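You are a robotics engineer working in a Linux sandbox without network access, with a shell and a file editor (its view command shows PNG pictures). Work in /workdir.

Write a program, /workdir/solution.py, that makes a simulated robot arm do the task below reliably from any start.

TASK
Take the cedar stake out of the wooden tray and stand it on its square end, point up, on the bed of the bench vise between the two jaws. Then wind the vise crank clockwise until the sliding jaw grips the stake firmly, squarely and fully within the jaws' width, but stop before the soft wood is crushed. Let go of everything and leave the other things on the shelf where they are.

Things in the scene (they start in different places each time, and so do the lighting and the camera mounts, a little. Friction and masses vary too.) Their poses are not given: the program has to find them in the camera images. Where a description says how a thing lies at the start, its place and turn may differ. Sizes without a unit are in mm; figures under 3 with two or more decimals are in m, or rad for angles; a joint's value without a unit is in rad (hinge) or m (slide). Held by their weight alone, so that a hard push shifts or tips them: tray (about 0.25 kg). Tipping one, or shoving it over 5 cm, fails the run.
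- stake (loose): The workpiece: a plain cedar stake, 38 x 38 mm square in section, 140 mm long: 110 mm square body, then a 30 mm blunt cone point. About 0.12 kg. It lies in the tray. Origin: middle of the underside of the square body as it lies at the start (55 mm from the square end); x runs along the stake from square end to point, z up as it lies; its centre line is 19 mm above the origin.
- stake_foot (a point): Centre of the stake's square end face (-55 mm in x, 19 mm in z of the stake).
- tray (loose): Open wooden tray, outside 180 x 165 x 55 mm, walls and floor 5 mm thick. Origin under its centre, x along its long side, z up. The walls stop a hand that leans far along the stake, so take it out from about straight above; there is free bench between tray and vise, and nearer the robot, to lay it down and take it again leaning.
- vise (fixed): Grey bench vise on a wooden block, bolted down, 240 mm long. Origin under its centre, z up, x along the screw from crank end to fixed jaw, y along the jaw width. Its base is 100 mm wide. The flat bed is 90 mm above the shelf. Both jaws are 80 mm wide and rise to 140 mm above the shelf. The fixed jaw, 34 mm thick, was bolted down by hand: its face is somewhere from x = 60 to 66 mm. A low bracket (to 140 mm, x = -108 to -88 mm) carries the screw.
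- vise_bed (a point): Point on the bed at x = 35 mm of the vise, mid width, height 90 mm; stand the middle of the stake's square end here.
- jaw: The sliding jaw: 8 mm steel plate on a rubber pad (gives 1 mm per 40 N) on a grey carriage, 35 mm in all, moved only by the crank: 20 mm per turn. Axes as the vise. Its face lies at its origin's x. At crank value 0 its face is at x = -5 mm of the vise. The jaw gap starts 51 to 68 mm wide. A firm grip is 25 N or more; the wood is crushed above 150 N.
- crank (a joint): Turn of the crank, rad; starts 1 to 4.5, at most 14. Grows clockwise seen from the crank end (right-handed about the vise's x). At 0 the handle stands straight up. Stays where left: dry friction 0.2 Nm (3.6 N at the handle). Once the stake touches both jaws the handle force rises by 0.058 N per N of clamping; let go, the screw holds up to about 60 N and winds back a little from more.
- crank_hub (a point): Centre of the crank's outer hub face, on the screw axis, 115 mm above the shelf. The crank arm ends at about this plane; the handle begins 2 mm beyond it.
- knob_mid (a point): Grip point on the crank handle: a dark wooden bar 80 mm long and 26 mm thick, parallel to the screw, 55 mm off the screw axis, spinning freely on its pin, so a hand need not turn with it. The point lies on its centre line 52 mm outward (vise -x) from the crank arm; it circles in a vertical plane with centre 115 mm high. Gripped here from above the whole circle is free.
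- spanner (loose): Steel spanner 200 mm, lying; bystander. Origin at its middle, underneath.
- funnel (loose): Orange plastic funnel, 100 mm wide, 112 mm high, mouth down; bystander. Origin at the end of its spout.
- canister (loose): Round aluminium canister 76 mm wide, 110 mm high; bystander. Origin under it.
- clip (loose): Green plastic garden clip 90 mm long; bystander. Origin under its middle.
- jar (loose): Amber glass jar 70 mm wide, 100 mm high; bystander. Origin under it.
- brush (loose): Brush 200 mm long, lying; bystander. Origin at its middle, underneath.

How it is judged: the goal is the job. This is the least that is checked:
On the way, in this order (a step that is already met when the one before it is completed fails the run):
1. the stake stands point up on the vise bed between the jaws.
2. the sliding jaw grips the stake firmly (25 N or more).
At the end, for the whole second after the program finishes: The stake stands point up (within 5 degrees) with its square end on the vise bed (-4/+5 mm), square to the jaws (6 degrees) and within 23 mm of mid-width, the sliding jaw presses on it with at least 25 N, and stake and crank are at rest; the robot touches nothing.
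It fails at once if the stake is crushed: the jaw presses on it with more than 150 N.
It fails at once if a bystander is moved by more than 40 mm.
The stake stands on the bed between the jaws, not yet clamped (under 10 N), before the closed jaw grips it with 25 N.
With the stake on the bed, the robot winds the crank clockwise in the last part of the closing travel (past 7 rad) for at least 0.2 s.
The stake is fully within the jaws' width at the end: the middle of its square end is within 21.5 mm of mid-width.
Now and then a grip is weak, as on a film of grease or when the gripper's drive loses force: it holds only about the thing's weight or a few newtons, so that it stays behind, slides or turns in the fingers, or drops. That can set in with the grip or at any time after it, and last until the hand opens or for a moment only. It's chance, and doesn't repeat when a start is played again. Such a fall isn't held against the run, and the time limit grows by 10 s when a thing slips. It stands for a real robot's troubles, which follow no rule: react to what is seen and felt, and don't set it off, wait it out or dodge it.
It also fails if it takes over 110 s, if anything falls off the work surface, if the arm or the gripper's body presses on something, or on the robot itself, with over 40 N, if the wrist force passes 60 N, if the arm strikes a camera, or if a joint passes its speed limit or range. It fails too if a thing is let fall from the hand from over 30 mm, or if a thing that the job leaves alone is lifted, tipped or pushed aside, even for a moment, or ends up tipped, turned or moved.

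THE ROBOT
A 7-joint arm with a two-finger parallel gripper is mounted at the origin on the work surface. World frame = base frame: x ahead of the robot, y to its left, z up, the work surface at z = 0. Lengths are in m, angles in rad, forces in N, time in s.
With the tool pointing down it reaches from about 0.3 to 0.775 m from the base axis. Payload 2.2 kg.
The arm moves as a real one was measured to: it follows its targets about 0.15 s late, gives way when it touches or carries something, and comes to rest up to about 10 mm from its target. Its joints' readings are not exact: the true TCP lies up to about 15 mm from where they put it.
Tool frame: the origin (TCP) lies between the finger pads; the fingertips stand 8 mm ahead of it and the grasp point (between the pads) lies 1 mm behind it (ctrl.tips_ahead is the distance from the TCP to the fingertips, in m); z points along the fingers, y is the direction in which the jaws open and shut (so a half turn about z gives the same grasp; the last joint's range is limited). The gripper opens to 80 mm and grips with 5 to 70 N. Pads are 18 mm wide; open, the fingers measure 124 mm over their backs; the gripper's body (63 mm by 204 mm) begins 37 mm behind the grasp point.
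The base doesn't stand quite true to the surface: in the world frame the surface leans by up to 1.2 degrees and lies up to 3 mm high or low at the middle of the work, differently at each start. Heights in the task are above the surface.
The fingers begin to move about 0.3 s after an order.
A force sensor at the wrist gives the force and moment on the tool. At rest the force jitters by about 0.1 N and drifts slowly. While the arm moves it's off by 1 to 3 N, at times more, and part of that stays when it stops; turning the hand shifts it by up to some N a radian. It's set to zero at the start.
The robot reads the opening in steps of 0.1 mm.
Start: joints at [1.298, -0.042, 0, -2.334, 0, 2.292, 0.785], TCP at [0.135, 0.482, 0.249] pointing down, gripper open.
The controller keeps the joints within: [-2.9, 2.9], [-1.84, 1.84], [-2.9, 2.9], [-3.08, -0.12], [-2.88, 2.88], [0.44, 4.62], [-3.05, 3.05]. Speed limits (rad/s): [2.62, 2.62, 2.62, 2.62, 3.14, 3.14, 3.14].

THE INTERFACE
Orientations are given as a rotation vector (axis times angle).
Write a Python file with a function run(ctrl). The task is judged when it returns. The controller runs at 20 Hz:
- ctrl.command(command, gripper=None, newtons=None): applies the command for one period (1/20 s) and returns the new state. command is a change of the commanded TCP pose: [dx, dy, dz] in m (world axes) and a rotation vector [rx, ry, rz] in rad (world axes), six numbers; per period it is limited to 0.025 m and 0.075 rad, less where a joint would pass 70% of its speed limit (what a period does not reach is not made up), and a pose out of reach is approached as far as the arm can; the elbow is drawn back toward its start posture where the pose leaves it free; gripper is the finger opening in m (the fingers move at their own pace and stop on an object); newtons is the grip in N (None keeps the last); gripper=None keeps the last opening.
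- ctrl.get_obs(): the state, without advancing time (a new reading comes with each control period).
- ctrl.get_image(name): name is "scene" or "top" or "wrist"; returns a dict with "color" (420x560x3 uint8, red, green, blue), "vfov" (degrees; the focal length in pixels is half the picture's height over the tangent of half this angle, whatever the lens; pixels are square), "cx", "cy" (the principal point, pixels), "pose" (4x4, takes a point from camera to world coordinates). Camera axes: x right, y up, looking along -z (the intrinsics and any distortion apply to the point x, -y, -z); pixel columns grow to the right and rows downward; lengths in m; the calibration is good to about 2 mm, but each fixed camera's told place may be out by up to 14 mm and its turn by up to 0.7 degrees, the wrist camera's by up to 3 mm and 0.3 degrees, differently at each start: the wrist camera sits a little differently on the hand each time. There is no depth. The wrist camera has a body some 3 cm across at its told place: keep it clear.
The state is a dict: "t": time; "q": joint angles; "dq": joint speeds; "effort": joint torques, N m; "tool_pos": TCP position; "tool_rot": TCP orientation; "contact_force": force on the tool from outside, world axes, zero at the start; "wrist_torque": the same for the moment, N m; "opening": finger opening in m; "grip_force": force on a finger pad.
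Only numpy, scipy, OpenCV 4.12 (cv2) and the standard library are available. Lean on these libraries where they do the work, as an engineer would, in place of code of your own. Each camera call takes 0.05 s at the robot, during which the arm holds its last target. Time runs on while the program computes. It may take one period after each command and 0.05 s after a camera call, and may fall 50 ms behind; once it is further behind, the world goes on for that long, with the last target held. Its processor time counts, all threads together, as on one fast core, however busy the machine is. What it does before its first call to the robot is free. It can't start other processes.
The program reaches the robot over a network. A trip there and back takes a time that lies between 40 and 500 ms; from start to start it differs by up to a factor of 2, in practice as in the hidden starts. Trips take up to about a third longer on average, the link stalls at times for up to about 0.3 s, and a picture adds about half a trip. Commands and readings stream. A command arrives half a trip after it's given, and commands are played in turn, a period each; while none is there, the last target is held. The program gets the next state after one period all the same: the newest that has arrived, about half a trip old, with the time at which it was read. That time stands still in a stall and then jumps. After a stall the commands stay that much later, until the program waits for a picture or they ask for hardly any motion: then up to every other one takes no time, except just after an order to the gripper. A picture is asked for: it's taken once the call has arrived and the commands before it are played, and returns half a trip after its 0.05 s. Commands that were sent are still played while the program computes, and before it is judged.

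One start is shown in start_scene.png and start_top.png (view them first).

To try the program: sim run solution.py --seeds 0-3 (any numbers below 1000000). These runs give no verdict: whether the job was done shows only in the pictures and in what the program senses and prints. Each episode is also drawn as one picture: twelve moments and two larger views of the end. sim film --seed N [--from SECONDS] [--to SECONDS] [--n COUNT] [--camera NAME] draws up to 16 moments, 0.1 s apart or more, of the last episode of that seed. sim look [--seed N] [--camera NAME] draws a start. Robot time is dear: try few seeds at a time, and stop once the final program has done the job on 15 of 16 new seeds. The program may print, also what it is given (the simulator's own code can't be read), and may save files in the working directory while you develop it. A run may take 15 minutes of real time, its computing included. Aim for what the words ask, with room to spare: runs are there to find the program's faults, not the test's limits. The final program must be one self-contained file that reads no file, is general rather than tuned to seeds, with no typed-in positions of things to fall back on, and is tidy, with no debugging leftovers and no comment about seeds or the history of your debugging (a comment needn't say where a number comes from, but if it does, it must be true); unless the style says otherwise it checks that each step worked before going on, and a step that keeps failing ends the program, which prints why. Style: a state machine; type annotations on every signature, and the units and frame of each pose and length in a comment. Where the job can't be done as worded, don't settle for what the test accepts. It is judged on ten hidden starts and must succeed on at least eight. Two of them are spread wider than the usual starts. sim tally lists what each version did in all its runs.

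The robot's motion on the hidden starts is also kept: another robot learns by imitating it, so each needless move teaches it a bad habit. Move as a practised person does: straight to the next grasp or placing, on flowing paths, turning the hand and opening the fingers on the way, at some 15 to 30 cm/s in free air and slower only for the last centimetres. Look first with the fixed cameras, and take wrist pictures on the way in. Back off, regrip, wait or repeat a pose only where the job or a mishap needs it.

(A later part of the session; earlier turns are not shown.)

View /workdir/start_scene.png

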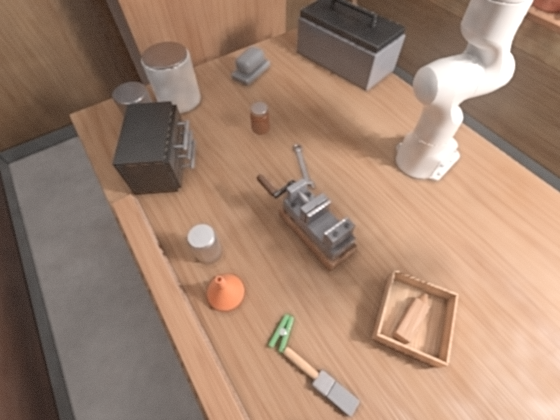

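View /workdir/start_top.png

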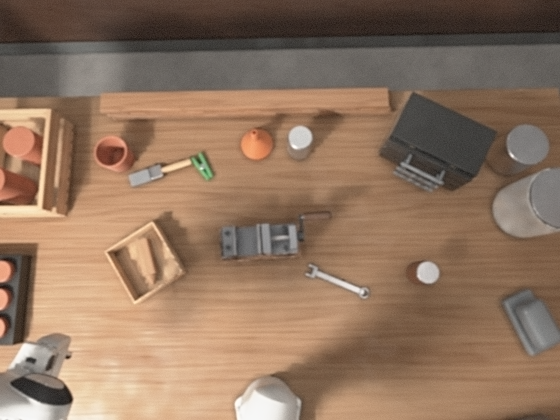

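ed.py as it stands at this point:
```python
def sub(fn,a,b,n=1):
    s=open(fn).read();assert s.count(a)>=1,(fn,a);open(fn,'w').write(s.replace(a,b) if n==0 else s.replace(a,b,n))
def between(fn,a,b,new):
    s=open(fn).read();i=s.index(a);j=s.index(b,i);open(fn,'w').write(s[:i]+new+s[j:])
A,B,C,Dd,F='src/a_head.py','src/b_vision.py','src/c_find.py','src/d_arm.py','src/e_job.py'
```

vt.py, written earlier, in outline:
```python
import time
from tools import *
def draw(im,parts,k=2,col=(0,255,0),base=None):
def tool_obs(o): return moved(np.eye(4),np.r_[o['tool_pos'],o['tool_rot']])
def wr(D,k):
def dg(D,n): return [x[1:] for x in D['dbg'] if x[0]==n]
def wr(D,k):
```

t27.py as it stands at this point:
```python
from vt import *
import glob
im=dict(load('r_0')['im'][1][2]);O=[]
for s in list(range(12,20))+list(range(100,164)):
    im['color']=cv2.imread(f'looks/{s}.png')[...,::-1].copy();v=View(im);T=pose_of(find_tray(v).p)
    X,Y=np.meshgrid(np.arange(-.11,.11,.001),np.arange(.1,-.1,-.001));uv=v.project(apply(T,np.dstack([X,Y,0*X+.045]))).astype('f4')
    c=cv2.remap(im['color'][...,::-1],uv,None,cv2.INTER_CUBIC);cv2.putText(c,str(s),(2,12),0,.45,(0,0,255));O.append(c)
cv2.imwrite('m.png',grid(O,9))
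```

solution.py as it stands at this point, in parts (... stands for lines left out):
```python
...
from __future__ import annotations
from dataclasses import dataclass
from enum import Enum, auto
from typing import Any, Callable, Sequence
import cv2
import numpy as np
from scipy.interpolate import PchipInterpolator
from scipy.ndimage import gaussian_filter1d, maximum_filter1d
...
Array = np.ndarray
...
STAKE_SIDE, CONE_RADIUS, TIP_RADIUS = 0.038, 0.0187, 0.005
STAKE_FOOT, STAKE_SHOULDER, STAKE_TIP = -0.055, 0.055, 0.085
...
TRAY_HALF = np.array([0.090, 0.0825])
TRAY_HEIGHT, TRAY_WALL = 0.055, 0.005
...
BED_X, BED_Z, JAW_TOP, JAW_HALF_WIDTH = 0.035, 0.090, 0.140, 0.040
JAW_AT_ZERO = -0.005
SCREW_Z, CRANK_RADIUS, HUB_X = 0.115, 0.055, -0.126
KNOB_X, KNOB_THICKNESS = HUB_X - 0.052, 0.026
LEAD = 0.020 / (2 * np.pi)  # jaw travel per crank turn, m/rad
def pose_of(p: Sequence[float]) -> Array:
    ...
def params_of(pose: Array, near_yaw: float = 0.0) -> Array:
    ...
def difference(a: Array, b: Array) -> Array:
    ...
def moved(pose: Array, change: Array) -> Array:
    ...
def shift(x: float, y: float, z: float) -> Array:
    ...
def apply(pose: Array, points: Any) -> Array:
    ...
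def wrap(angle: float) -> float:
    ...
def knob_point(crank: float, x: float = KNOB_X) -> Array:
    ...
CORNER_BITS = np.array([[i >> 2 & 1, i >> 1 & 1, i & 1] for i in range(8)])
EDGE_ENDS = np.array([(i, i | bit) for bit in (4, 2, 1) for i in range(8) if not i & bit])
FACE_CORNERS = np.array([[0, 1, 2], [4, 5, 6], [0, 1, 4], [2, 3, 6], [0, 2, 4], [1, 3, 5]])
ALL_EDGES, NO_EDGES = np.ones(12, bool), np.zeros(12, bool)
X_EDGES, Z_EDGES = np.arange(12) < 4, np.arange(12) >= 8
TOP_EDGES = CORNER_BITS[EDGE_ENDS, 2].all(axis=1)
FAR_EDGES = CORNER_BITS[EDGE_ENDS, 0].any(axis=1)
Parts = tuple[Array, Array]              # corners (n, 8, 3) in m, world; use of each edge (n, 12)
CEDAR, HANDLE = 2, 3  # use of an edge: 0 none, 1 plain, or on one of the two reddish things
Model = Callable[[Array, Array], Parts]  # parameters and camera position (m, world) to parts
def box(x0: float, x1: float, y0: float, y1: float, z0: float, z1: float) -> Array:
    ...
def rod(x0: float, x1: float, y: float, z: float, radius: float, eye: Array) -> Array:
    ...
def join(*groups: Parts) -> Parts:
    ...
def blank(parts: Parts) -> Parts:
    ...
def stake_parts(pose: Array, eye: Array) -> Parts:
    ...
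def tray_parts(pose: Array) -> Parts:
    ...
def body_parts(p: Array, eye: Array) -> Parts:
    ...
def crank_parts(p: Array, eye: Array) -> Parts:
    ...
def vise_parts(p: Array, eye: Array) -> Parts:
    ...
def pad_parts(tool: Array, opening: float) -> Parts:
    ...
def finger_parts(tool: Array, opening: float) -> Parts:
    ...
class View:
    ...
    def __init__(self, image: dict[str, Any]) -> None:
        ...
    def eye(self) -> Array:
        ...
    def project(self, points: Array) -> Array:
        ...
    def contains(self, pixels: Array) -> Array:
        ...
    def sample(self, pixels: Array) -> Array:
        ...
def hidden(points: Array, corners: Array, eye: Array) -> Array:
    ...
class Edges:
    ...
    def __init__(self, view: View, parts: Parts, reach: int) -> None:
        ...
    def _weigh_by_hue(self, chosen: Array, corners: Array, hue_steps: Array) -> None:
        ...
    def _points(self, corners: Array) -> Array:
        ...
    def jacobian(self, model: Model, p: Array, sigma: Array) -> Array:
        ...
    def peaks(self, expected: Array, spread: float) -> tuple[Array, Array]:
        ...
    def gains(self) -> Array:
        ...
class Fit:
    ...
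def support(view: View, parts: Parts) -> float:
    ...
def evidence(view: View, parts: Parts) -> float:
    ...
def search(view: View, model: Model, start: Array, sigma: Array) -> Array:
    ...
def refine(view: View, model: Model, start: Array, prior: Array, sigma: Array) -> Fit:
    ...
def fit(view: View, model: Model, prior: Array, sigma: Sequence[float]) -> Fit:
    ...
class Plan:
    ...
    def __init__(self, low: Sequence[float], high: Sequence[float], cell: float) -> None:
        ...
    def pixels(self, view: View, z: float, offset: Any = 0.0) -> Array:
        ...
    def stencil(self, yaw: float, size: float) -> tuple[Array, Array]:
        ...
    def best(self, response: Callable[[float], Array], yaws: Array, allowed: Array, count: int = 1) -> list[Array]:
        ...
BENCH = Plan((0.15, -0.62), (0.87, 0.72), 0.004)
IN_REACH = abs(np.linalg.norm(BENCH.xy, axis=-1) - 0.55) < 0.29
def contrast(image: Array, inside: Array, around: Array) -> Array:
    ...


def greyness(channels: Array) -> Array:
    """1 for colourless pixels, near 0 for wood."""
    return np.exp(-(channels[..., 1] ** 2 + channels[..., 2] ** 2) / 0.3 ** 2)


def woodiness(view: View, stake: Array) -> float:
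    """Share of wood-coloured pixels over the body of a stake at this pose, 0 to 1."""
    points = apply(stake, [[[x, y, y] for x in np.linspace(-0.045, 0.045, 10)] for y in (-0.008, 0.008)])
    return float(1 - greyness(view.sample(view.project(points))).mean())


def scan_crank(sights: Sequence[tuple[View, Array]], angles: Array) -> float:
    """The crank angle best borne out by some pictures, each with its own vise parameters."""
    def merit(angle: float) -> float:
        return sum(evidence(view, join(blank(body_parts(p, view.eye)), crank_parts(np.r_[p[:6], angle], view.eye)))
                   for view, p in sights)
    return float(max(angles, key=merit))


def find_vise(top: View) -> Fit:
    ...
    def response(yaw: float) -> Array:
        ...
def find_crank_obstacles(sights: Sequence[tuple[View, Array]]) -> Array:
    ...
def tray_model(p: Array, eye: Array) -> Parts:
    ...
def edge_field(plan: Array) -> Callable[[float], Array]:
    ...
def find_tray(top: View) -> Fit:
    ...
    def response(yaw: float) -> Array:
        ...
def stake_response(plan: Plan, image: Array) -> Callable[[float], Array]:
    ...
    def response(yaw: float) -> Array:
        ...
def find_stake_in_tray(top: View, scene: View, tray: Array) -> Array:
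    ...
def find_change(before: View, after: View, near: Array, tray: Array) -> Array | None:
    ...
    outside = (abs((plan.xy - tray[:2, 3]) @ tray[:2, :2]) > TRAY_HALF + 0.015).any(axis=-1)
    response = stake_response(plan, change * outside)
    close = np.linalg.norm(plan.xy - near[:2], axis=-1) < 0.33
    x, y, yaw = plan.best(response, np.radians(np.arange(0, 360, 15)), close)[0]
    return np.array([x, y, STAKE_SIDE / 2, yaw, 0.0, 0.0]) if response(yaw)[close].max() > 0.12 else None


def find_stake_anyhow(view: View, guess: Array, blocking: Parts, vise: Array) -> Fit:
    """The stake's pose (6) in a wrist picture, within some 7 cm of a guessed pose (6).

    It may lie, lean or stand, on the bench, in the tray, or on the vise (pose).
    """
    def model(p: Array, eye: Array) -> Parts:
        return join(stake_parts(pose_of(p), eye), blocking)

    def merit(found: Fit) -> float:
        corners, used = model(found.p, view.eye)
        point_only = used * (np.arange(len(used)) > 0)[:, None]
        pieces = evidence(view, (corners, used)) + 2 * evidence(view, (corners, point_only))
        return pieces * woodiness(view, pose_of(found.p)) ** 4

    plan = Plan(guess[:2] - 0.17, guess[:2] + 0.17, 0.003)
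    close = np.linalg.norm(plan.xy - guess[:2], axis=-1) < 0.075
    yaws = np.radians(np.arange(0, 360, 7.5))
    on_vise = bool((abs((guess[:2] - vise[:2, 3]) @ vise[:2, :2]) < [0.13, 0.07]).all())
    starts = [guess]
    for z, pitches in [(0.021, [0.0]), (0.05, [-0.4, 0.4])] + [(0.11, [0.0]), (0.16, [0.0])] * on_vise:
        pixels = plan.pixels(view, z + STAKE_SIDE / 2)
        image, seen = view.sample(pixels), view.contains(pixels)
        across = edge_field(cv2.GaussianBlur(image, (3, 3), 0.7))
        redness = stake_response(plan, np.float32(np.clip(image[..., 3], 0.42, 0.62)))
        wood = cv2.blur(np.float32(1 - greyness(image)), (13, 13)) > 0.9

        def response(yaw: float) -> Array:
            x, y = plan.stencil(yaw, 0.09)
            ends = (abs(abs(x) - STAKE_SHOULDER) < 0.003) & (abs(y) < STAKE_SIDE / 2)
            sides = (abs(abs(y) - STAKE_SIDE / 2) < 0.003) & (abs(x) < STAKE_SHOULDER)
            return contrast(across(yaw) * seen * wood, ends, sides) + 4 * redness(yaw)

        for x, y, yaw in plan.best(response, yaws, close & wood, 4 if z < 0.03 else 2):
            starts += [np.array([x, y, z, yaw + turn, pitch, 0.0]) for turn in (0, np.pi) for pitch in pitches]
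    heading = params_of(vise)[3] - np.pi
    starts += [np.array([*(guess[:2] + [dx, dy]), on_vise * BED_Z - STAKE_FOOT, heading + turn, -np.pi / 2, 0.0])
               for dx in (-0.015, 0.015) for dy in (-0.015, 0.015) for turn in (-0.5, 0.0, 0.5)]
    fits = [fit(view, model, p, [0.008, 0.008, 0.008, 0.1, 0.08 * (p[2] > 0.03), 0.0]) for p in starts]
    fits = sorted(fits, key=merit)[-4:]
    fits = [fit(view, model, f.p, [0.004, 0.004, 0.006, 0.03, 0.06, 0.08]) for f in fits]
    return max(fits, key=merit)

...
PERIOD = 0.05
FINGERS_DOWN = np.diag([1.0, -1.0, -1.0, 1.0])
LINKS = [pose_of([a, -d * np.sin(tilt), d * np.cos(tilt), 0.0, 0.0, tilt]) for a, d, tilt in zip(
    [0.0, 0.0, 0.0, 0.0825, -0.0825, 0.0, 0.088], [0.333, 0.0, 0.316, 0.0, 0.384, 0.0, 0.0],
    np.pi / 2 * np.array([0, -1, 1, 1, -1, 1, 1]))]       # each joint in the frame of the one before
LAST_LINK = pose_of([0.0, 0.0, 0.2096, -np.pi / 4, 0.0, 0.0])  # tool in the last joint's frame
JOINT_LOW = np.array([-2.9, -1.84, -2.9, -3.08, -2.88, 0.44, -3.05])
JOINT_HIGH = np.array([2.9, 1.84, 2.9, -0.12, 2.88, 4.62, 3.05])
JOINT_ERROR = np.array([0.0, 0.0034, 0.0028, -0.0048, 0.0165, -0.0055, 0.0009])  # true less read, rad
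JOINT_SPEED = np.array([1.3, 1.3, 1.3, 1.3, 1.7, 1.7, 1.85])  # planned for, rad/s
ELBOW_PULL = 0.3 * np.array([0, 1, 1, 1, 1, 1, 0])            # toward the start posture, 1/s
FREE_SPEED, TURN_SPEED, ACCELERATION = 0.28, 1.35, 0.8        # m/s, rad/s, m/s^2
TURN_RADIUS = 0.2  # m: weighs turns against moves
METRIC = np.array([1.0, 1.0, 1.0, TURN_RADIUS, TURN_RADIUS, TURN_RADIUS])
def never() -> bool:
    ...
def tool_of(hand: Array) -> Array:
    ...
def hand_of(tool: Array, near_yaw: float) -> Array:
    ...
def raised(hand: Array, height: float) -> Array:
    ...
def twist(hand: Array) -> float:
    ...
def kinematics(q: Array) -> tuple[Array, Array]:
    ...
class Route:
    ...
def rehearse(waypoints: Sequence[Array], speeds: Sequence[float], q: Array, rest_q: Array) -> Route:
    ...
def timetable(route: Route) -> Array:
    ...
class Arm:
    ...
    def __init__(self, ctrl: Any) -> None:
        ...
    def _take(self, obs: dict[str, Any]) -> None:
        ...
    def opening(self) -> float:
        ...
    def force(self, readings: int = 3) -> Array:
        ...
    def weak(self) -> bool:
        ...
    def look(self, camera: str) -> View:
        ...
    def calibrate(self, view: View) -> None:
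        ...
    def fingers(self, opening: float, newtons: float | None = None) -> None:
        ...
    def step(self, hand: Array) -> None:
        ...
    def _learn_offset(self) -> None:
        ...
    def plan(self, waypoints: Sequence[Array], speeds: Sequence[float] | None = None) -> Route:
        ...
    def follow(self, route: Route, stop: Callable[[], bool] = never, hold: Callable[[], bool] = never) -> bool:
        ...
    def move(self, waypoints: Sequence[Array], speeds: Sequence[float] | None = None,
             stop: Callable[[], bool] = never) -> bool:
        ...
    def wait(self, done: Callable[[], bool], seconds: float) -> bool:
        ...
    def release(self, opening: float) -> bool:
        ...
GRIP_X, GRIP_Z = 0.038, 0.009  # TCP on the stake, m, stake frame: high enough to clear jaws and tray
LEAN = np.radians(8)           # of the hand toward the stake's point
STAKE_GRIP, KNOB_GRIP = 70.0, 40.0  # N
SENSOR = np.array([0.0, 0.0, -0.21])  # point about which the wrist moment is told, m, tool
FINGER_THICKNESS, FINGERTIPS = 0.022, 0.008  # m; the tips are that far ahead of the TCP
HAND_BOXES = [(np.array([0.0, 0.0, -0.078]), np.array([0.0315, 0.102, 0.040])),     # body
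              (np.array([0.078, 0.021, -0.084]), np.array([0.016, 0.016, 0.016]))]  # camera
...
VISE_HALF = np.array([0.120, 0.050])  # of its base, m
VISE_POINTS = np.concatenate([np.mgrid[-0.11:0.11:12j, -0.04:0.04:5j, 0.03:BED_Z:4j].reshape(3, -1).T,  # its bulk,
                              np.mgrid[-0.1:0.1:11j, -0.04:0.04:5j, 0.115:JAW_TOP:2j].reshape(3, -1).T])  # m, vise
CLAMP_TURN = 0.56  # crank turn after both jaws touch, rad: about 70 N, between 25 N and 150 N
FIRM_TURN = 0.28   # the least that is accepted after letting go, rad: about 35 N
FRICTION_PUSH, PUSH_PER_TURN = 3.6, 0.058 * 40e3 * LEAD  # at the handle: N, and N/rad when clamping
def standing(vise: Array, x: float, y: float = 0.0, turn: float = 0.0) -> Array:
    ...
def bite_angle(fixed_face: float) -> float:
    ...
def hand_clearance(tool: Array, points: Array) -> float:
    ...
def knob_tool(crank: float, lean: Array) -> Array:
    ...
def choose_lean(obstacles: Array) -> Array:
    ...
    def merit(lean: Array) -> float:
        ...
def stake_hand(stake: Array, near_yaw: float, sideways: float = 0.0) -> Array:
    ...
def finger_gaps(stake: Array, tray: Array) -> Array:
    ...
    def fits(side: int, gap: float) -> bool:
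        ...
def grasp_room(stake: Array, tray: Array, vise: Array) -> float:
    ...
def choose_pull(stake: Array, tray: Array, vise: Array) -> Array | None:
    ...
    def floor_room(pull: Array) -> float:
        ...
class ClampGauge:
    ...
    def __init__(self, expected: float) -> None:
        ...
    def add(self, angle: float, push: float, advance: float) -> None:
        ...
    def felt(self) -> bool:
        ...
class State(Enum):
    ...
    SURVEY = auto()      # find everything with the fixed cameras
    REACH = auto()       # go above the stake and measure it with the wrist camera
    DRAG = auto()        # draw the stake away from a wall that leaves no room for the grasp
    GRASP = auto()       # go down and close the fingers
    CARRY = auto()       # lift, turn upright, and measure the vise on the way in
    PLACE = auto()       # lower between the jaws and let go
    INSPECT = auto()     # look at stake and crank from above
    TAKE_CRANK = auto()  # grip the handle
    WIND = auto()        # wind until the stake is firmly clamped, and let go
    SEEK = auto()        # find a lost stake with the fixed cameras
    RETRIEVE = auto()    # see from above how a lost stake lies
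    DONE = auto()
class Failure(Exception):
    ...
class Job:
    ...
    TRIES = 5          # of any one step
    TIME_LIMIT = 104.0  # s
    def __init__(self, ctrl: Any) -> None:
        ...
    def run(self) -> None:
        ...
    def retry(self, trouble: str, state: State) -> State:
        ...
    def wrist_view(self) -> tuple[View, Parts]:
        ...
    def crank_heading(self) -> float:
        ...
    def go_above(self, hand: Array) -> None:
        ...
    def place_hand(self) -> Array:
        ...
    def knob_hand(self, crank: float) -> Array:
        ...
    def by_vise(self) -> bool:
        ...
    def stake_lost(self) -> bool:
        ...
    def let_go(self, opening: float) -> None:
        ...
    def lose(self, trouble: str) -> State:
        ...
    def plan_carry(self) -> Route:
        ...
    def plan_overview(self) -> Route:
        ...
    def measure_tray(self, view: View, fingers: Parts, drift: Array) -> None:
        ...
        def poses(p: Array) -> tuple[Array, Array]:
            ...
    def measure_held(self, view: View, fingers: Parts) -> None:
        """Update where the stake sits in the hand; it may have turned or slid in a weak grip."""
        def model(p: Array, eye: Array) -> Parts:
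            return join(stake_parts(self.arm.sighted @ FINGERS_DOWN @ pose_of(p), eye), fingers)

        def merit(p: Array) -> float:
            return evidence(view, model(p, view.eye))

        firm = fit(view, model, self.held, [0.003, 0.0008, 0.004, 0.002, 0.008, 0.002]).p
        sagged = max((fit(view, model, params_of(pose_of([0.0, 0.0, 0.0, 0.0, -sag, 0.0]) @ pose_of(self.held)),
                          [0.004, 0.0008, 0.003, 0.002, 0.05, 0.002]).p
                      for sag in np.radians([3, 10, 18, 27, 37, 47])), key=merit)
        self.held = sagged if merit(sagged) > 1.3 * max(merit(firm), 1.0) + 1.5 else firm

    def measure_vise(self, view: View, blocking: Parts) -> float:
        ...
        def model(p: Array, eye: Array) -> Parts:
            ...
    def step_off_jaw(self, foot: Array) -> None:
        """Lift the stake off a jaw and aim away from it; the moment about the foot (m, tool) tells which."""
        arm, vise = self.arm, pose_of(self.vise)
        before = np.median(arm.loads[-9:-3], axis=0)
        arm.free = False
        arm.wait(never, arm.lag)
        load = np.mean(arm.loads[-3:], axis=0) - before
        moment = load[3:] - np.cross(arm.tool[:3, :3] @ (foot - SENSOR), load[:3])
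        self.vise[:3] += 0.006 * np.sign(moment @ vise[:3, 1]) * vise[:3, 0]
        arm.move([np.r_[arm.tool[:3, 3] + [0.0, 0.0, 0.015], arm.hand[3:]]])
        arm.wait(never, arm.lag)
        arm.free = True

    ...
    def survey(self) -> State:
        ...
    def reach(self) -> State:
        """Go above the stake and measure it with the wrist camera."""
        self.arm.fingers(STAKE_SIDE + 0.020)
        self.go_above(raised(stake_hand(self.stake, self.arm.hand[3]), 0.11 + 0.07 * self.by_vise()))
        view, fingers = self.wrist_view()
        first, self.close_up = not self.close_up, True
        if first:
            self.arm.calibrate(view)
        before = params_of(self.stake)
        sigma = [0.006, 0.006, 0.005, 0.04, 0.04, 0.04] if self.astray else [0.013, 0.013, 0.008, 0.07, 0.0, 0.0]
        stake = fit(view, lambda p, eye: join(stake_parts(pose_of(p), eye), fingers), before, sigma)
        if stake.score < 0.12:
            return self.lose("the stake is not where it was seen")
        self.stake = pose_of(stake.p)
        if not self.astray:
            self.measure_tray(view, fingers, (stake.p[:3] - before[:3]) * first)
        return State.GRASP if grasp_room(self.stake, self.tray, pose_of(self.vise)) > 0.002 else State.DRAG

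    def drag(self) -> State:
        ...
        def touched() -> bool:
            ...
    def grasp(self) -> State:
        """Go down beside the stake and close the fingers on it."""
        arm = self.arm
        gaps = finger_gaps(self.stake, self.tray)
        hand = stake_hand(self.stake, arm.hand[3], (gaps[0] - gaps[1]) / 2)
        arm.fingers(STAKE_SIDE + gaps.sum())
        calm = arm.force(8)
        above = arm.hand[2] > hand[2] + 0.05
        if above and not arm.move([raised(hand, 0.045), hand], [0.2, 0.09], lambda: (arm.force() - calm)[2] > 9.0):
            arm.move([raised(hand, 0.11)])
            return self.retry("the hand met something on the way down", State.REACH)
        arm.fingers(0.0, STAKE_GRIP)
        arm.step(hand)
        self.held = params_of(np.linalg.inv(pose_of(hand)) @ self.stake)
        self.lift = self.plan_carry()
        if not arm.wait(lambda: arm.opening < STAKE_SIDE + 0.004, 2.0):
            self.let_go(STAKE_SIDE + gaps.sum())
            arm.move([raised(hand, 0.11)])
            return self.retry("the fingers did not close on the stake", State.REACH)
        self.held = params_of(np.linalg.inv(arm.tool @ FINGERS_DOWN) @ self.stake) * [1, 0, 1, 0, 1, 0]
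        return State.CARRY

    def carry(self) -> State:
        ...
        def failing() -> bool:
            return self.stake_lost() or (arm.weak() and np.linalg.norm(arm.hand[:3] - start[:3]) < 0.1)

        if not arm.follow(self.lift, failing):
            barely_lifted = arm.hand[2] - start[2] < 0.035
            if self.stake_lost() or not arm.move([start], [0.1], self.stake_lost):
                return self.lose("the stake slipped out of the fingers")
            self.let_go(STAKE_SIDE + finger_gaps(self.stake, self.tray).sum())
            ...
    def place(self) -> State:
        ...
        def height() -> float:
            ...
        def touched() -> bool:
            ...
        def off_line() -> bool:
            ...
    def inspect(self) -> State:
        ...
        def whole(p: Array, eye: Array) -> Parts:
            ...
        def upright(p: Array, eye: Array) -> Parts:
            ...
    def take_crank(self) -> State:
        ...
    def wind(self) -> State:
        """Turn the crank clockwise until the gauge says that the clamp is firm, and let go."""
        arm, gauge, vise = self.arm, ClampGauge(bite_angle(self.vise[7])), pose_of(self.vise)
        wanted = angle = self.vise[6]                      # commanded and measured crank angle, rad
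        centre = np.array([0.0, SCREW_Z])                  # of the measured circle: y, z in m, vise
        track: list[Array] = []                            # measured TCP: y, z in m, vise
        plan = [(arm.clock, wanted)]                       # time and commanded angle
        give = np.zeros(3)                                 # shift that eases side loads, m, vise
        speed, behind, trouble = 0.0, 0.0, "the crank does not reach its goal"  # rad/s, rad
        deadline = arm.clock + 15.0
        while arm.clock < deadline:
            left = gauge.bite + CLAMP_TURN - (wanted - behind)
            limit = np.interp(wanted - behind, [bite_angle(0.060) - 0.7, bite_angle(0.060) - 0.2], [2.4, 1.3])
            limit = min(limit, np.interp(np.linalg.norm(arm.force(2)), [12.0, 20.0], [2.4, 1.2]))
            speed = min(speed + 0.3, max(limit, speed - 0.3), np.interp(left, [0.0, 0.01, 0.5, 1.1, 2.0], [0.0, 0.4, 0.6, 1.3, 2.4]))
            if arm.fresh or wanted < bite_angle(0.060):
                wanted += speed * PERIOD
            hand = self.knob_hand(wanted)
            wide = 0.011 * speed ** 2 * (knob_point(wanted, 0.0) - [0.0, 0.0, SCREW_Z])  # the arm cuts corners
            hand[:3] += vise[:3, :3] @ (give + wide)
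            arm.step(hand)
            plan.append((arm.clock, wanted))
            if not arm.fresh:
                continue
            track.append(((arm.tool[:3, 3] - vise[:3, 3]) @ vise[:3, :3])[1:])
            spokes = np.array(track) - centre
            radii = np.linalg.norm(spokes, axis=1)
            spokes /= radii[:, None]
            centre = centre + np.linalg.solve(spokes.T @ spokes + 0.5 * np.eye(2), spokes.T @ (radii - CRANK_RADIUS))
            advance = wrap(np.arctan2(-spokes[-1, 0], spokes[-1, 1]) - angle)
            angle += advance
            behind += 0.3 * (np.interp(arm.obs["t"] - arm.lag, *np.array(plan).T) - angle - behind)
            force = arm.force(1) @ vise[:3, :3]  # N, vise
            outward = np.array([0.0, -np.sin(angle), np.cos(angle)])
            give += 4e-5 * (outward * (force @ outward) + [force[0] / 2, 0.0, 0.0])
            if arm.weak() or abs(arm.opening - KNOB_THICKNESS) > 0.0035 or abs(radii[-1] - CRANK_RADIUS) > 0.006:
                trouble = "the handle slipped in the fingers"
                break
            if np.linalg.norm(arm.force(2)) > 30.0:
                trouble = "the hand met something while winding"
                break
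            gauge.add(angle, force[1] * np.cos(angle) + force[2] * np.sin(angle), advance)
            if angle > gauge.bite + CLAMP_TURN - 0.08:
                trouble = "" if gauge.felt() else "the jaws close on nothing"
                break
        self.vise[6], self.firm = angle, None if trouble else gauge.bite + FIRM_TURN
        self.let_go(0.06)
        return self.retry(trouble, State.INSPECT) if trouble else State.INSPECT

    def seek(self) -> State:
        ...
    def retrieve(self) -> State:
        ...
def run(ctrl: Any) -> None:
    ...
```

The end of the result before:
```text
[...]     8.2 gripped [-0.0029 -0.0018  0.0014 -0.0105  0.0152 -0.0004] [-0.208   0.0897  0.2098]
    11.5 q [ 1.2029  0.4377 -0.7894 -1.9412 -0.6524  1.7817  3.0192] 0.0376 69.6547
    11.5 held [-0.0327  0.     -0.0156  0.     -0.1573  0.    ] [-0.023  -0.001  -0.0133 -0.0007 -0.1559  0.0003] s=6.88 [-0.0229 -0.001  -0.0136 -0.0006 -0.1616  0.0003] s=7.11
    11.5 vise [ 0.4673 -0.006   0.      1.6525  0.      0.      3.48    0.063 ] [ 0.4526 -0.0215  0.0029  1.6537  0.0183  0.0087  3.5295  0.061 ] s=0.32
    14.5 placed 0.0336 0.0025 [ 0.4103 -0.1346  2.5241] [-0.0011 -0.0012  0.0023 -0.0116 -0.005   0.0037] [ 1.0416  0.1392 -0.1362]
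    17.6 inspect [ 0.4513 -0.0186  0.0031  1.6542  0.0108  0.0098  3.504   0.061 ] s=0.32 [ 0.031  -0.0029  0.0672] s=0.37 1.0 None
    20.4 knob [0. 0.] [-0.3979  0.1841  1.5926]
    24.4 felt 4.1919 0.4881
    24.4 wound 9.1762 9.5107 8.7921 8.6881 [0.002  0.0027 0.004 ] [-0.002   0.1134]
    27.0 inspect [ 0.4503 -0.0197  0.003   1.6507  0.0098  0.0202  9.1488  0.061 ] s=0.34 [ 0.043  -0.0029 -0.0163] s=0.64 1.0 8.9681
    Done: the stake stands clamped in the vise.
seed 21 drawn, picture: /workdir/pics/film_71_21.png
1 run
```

```bash
cd /workdir && python3 - <<'E'
from ed import *
between(C,'    def merit(found: Fit)','    plan = Plan(guess[:2] - 0.17','''    def merit(found: Fit) -> float:
        return stake_merit(view, pose_of(found.p), blocking)

''')
between(C,'def woodiness','def scan_crank','')
sub(C,'def find_stake_anyhow','''def stake_merit(view: View, stake: Array, blocking: Parts) -> float:
    """Evidence for a stake at this pose: its edges, its point above all, and a body of wood."""
    corners, used = join(stake_parts(stake, view.eye), blocking)
    point_only = used * (np.arange(len(used)) > 0)[:, None]
    body = apply(stake, [[[x, y, y] for x in np.linspace(-0.045, 0.045, 10)] for y in (-0.008, 0.008)])
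    wood = 1 - greyness(view.sample(view.project(body))).mean()
    return float((evidence(view, (corners, used)) + 2 * evidence(view, (corners, point_only))) * wood ** 4)


def find_stake_anyhow''')
between(F,'        stake = fit(view, lambda p, eye: join(stake_parts(pose_of(p), eye), fingers), before, sigma)','        self.stake = pose_of(stake.p)','''
        def model(p: Array, eye: Array) -> Parts:
            return join(stake_parts(pose_of(p), eye), fingers)

        stake = fit(view, model, before, sigma)
        turned = fit(view, model, params_of(self.stake @ pose_of([0.02, 0.0, 0.0, np.pi, 0.0, 0.0])), sigma)
        merits = [stake_merit(view, pose_of(found.p), fingers) for found in (stake, turned)]
        dbg('stake', before, stake, np.array(merits))
        if stake.score < (0.12 if self.astray else 0.19) or (first and merits[1] > 1.2 * merits[0]):
            return self.lose("the stake does not lie as it was seen")
''')
sub(F,'''self.retry("the hand met something on the way down", State.REACH)''','''self.lose("the hand met something on the way down")''')
sub(F,'''            arm.move([raised(hand, 0.11)])
            return self.lose("the hand met''','''            arm.move([raised(hand, 0.06)])
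            return self.lose("the hand met''')
sub(F,'''            arm.move([raised(hand, 0.11)])
            return self.retry("the fingers did not close on the stake", State.REACH)''','''            return self.lose("the fingers did not close on the stake")''')
sub(F,'''            self.let_go(STAKE_SIDE + finger_gaps(self.stake''','''            arm.wait(never, arm.lag)
            self.let_go(STAKE_SIDE + finger_gaps(self.stake''')
sub(F,'''                trouble = "the handle slipped in the fingers"
''','''                trouble = "the handle slipped in the fingers"
                arm.wait(never, arm.lag)
''')
E
cat > t33.py <<'E'
from vt import *
im=dict(load('r_0')['im'][1][2]);O=[];R=[]
for s in list(range(12,20))+list(range(100,164)):
    im['color']=cv2.imread(f'looks/{s}.png')[...,::-1].copy();v=View(im);f=find_vise(v);T=pose_of(f.p);tr=find_tray(v);R.append(np.r_[f.p[[0,1,3]],f.score,tr.p[:2],tr.score])
    X,Y=np.meshgrid(np.arange(-.33,.15,.002),np.arange(.2,-.2,-.002));uv=v.project(apply(T,np.dstack([X,Y,0*X+.12]))).astype('f4')
    c=cv2.remap(im['color'][...,::-1],uv,None,cv2.INTER_CUBIC);cv2.putText(c,'%d %.2f'%(s,f.score),(2,12),0,.45,(0,0,255));O.append(c)
cv2.imwrite('m.png',grid(O,9));R=np.array(R);R[:,2]%=2*np.pi;print(np.percentile(R,[0,5,50,95,100],axis=0))
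for s in list(range(22))+[24,25]:
    D=load(f'r_{s}');im,v,tool,fp=wr(D,1);a=dg(D,'stake')[0][0];m=lambda p,e:join(stake_parts(pose_of(p),e),fp);sg=[.013,.013,.008,.07,0,0]
    print(s,[round(stake_merit(v,pose_of(fit(v,m,p,sg).p),fp),1) for p in (a,params_of(pose_of(a)@pose_of([.02,0,0,np.pi,0,0])))],end='; ')
E
python3 t33.py
```

View /workdir/m.png

```text
[[ 0.4128 -0.2326  1.3935  0.2136  0.3652  0.1924  0.2844]
 [ 0.428  -0.2061  1.416   0.2268  0.3922  0.2207  0.3092]
 [ 0.522  -0.0862  1.5615  0.2511  0.4779  0.3112  0.3529]
 [ 0.6064  0.0088  1.7473  0.2975  0.5982  0.4344  0.3942]
 [ 0.6538  0.0265  1.7709  0.3011  0.6293  0.4666  0.4299]]
0 [19.3, 2.2]; 1 [27.7, 16.4]; 2 [22.3, 3.1]; 3 [28.4, 15.6]; 4 [24.5, 15.8]; 5 [22.7, 9.5]; 6 [26.3, 17.6]; 7 [22.1, 12.1]; 8 [18.0, 6.9]; 9 [11.3, 1.8]; 10 [31.8, 20.8]; 11 [17.0, 3.0]; 12 [27.7, 12.0]; 13 [18.1, 5.9]; 14 [22.5, 10.6]; 15 [31.6, 8.9]; 16 [23.9, 9.6]; 17 [23.4, 7.2]; 18 [26.6, 8.6]; 19 [17.9, 8.3]; 20 [19.9, 10.9]; 21 [19.9, 11.2]; 24 [25.3, 12.1]; 25 [15.1, 5.5];
```

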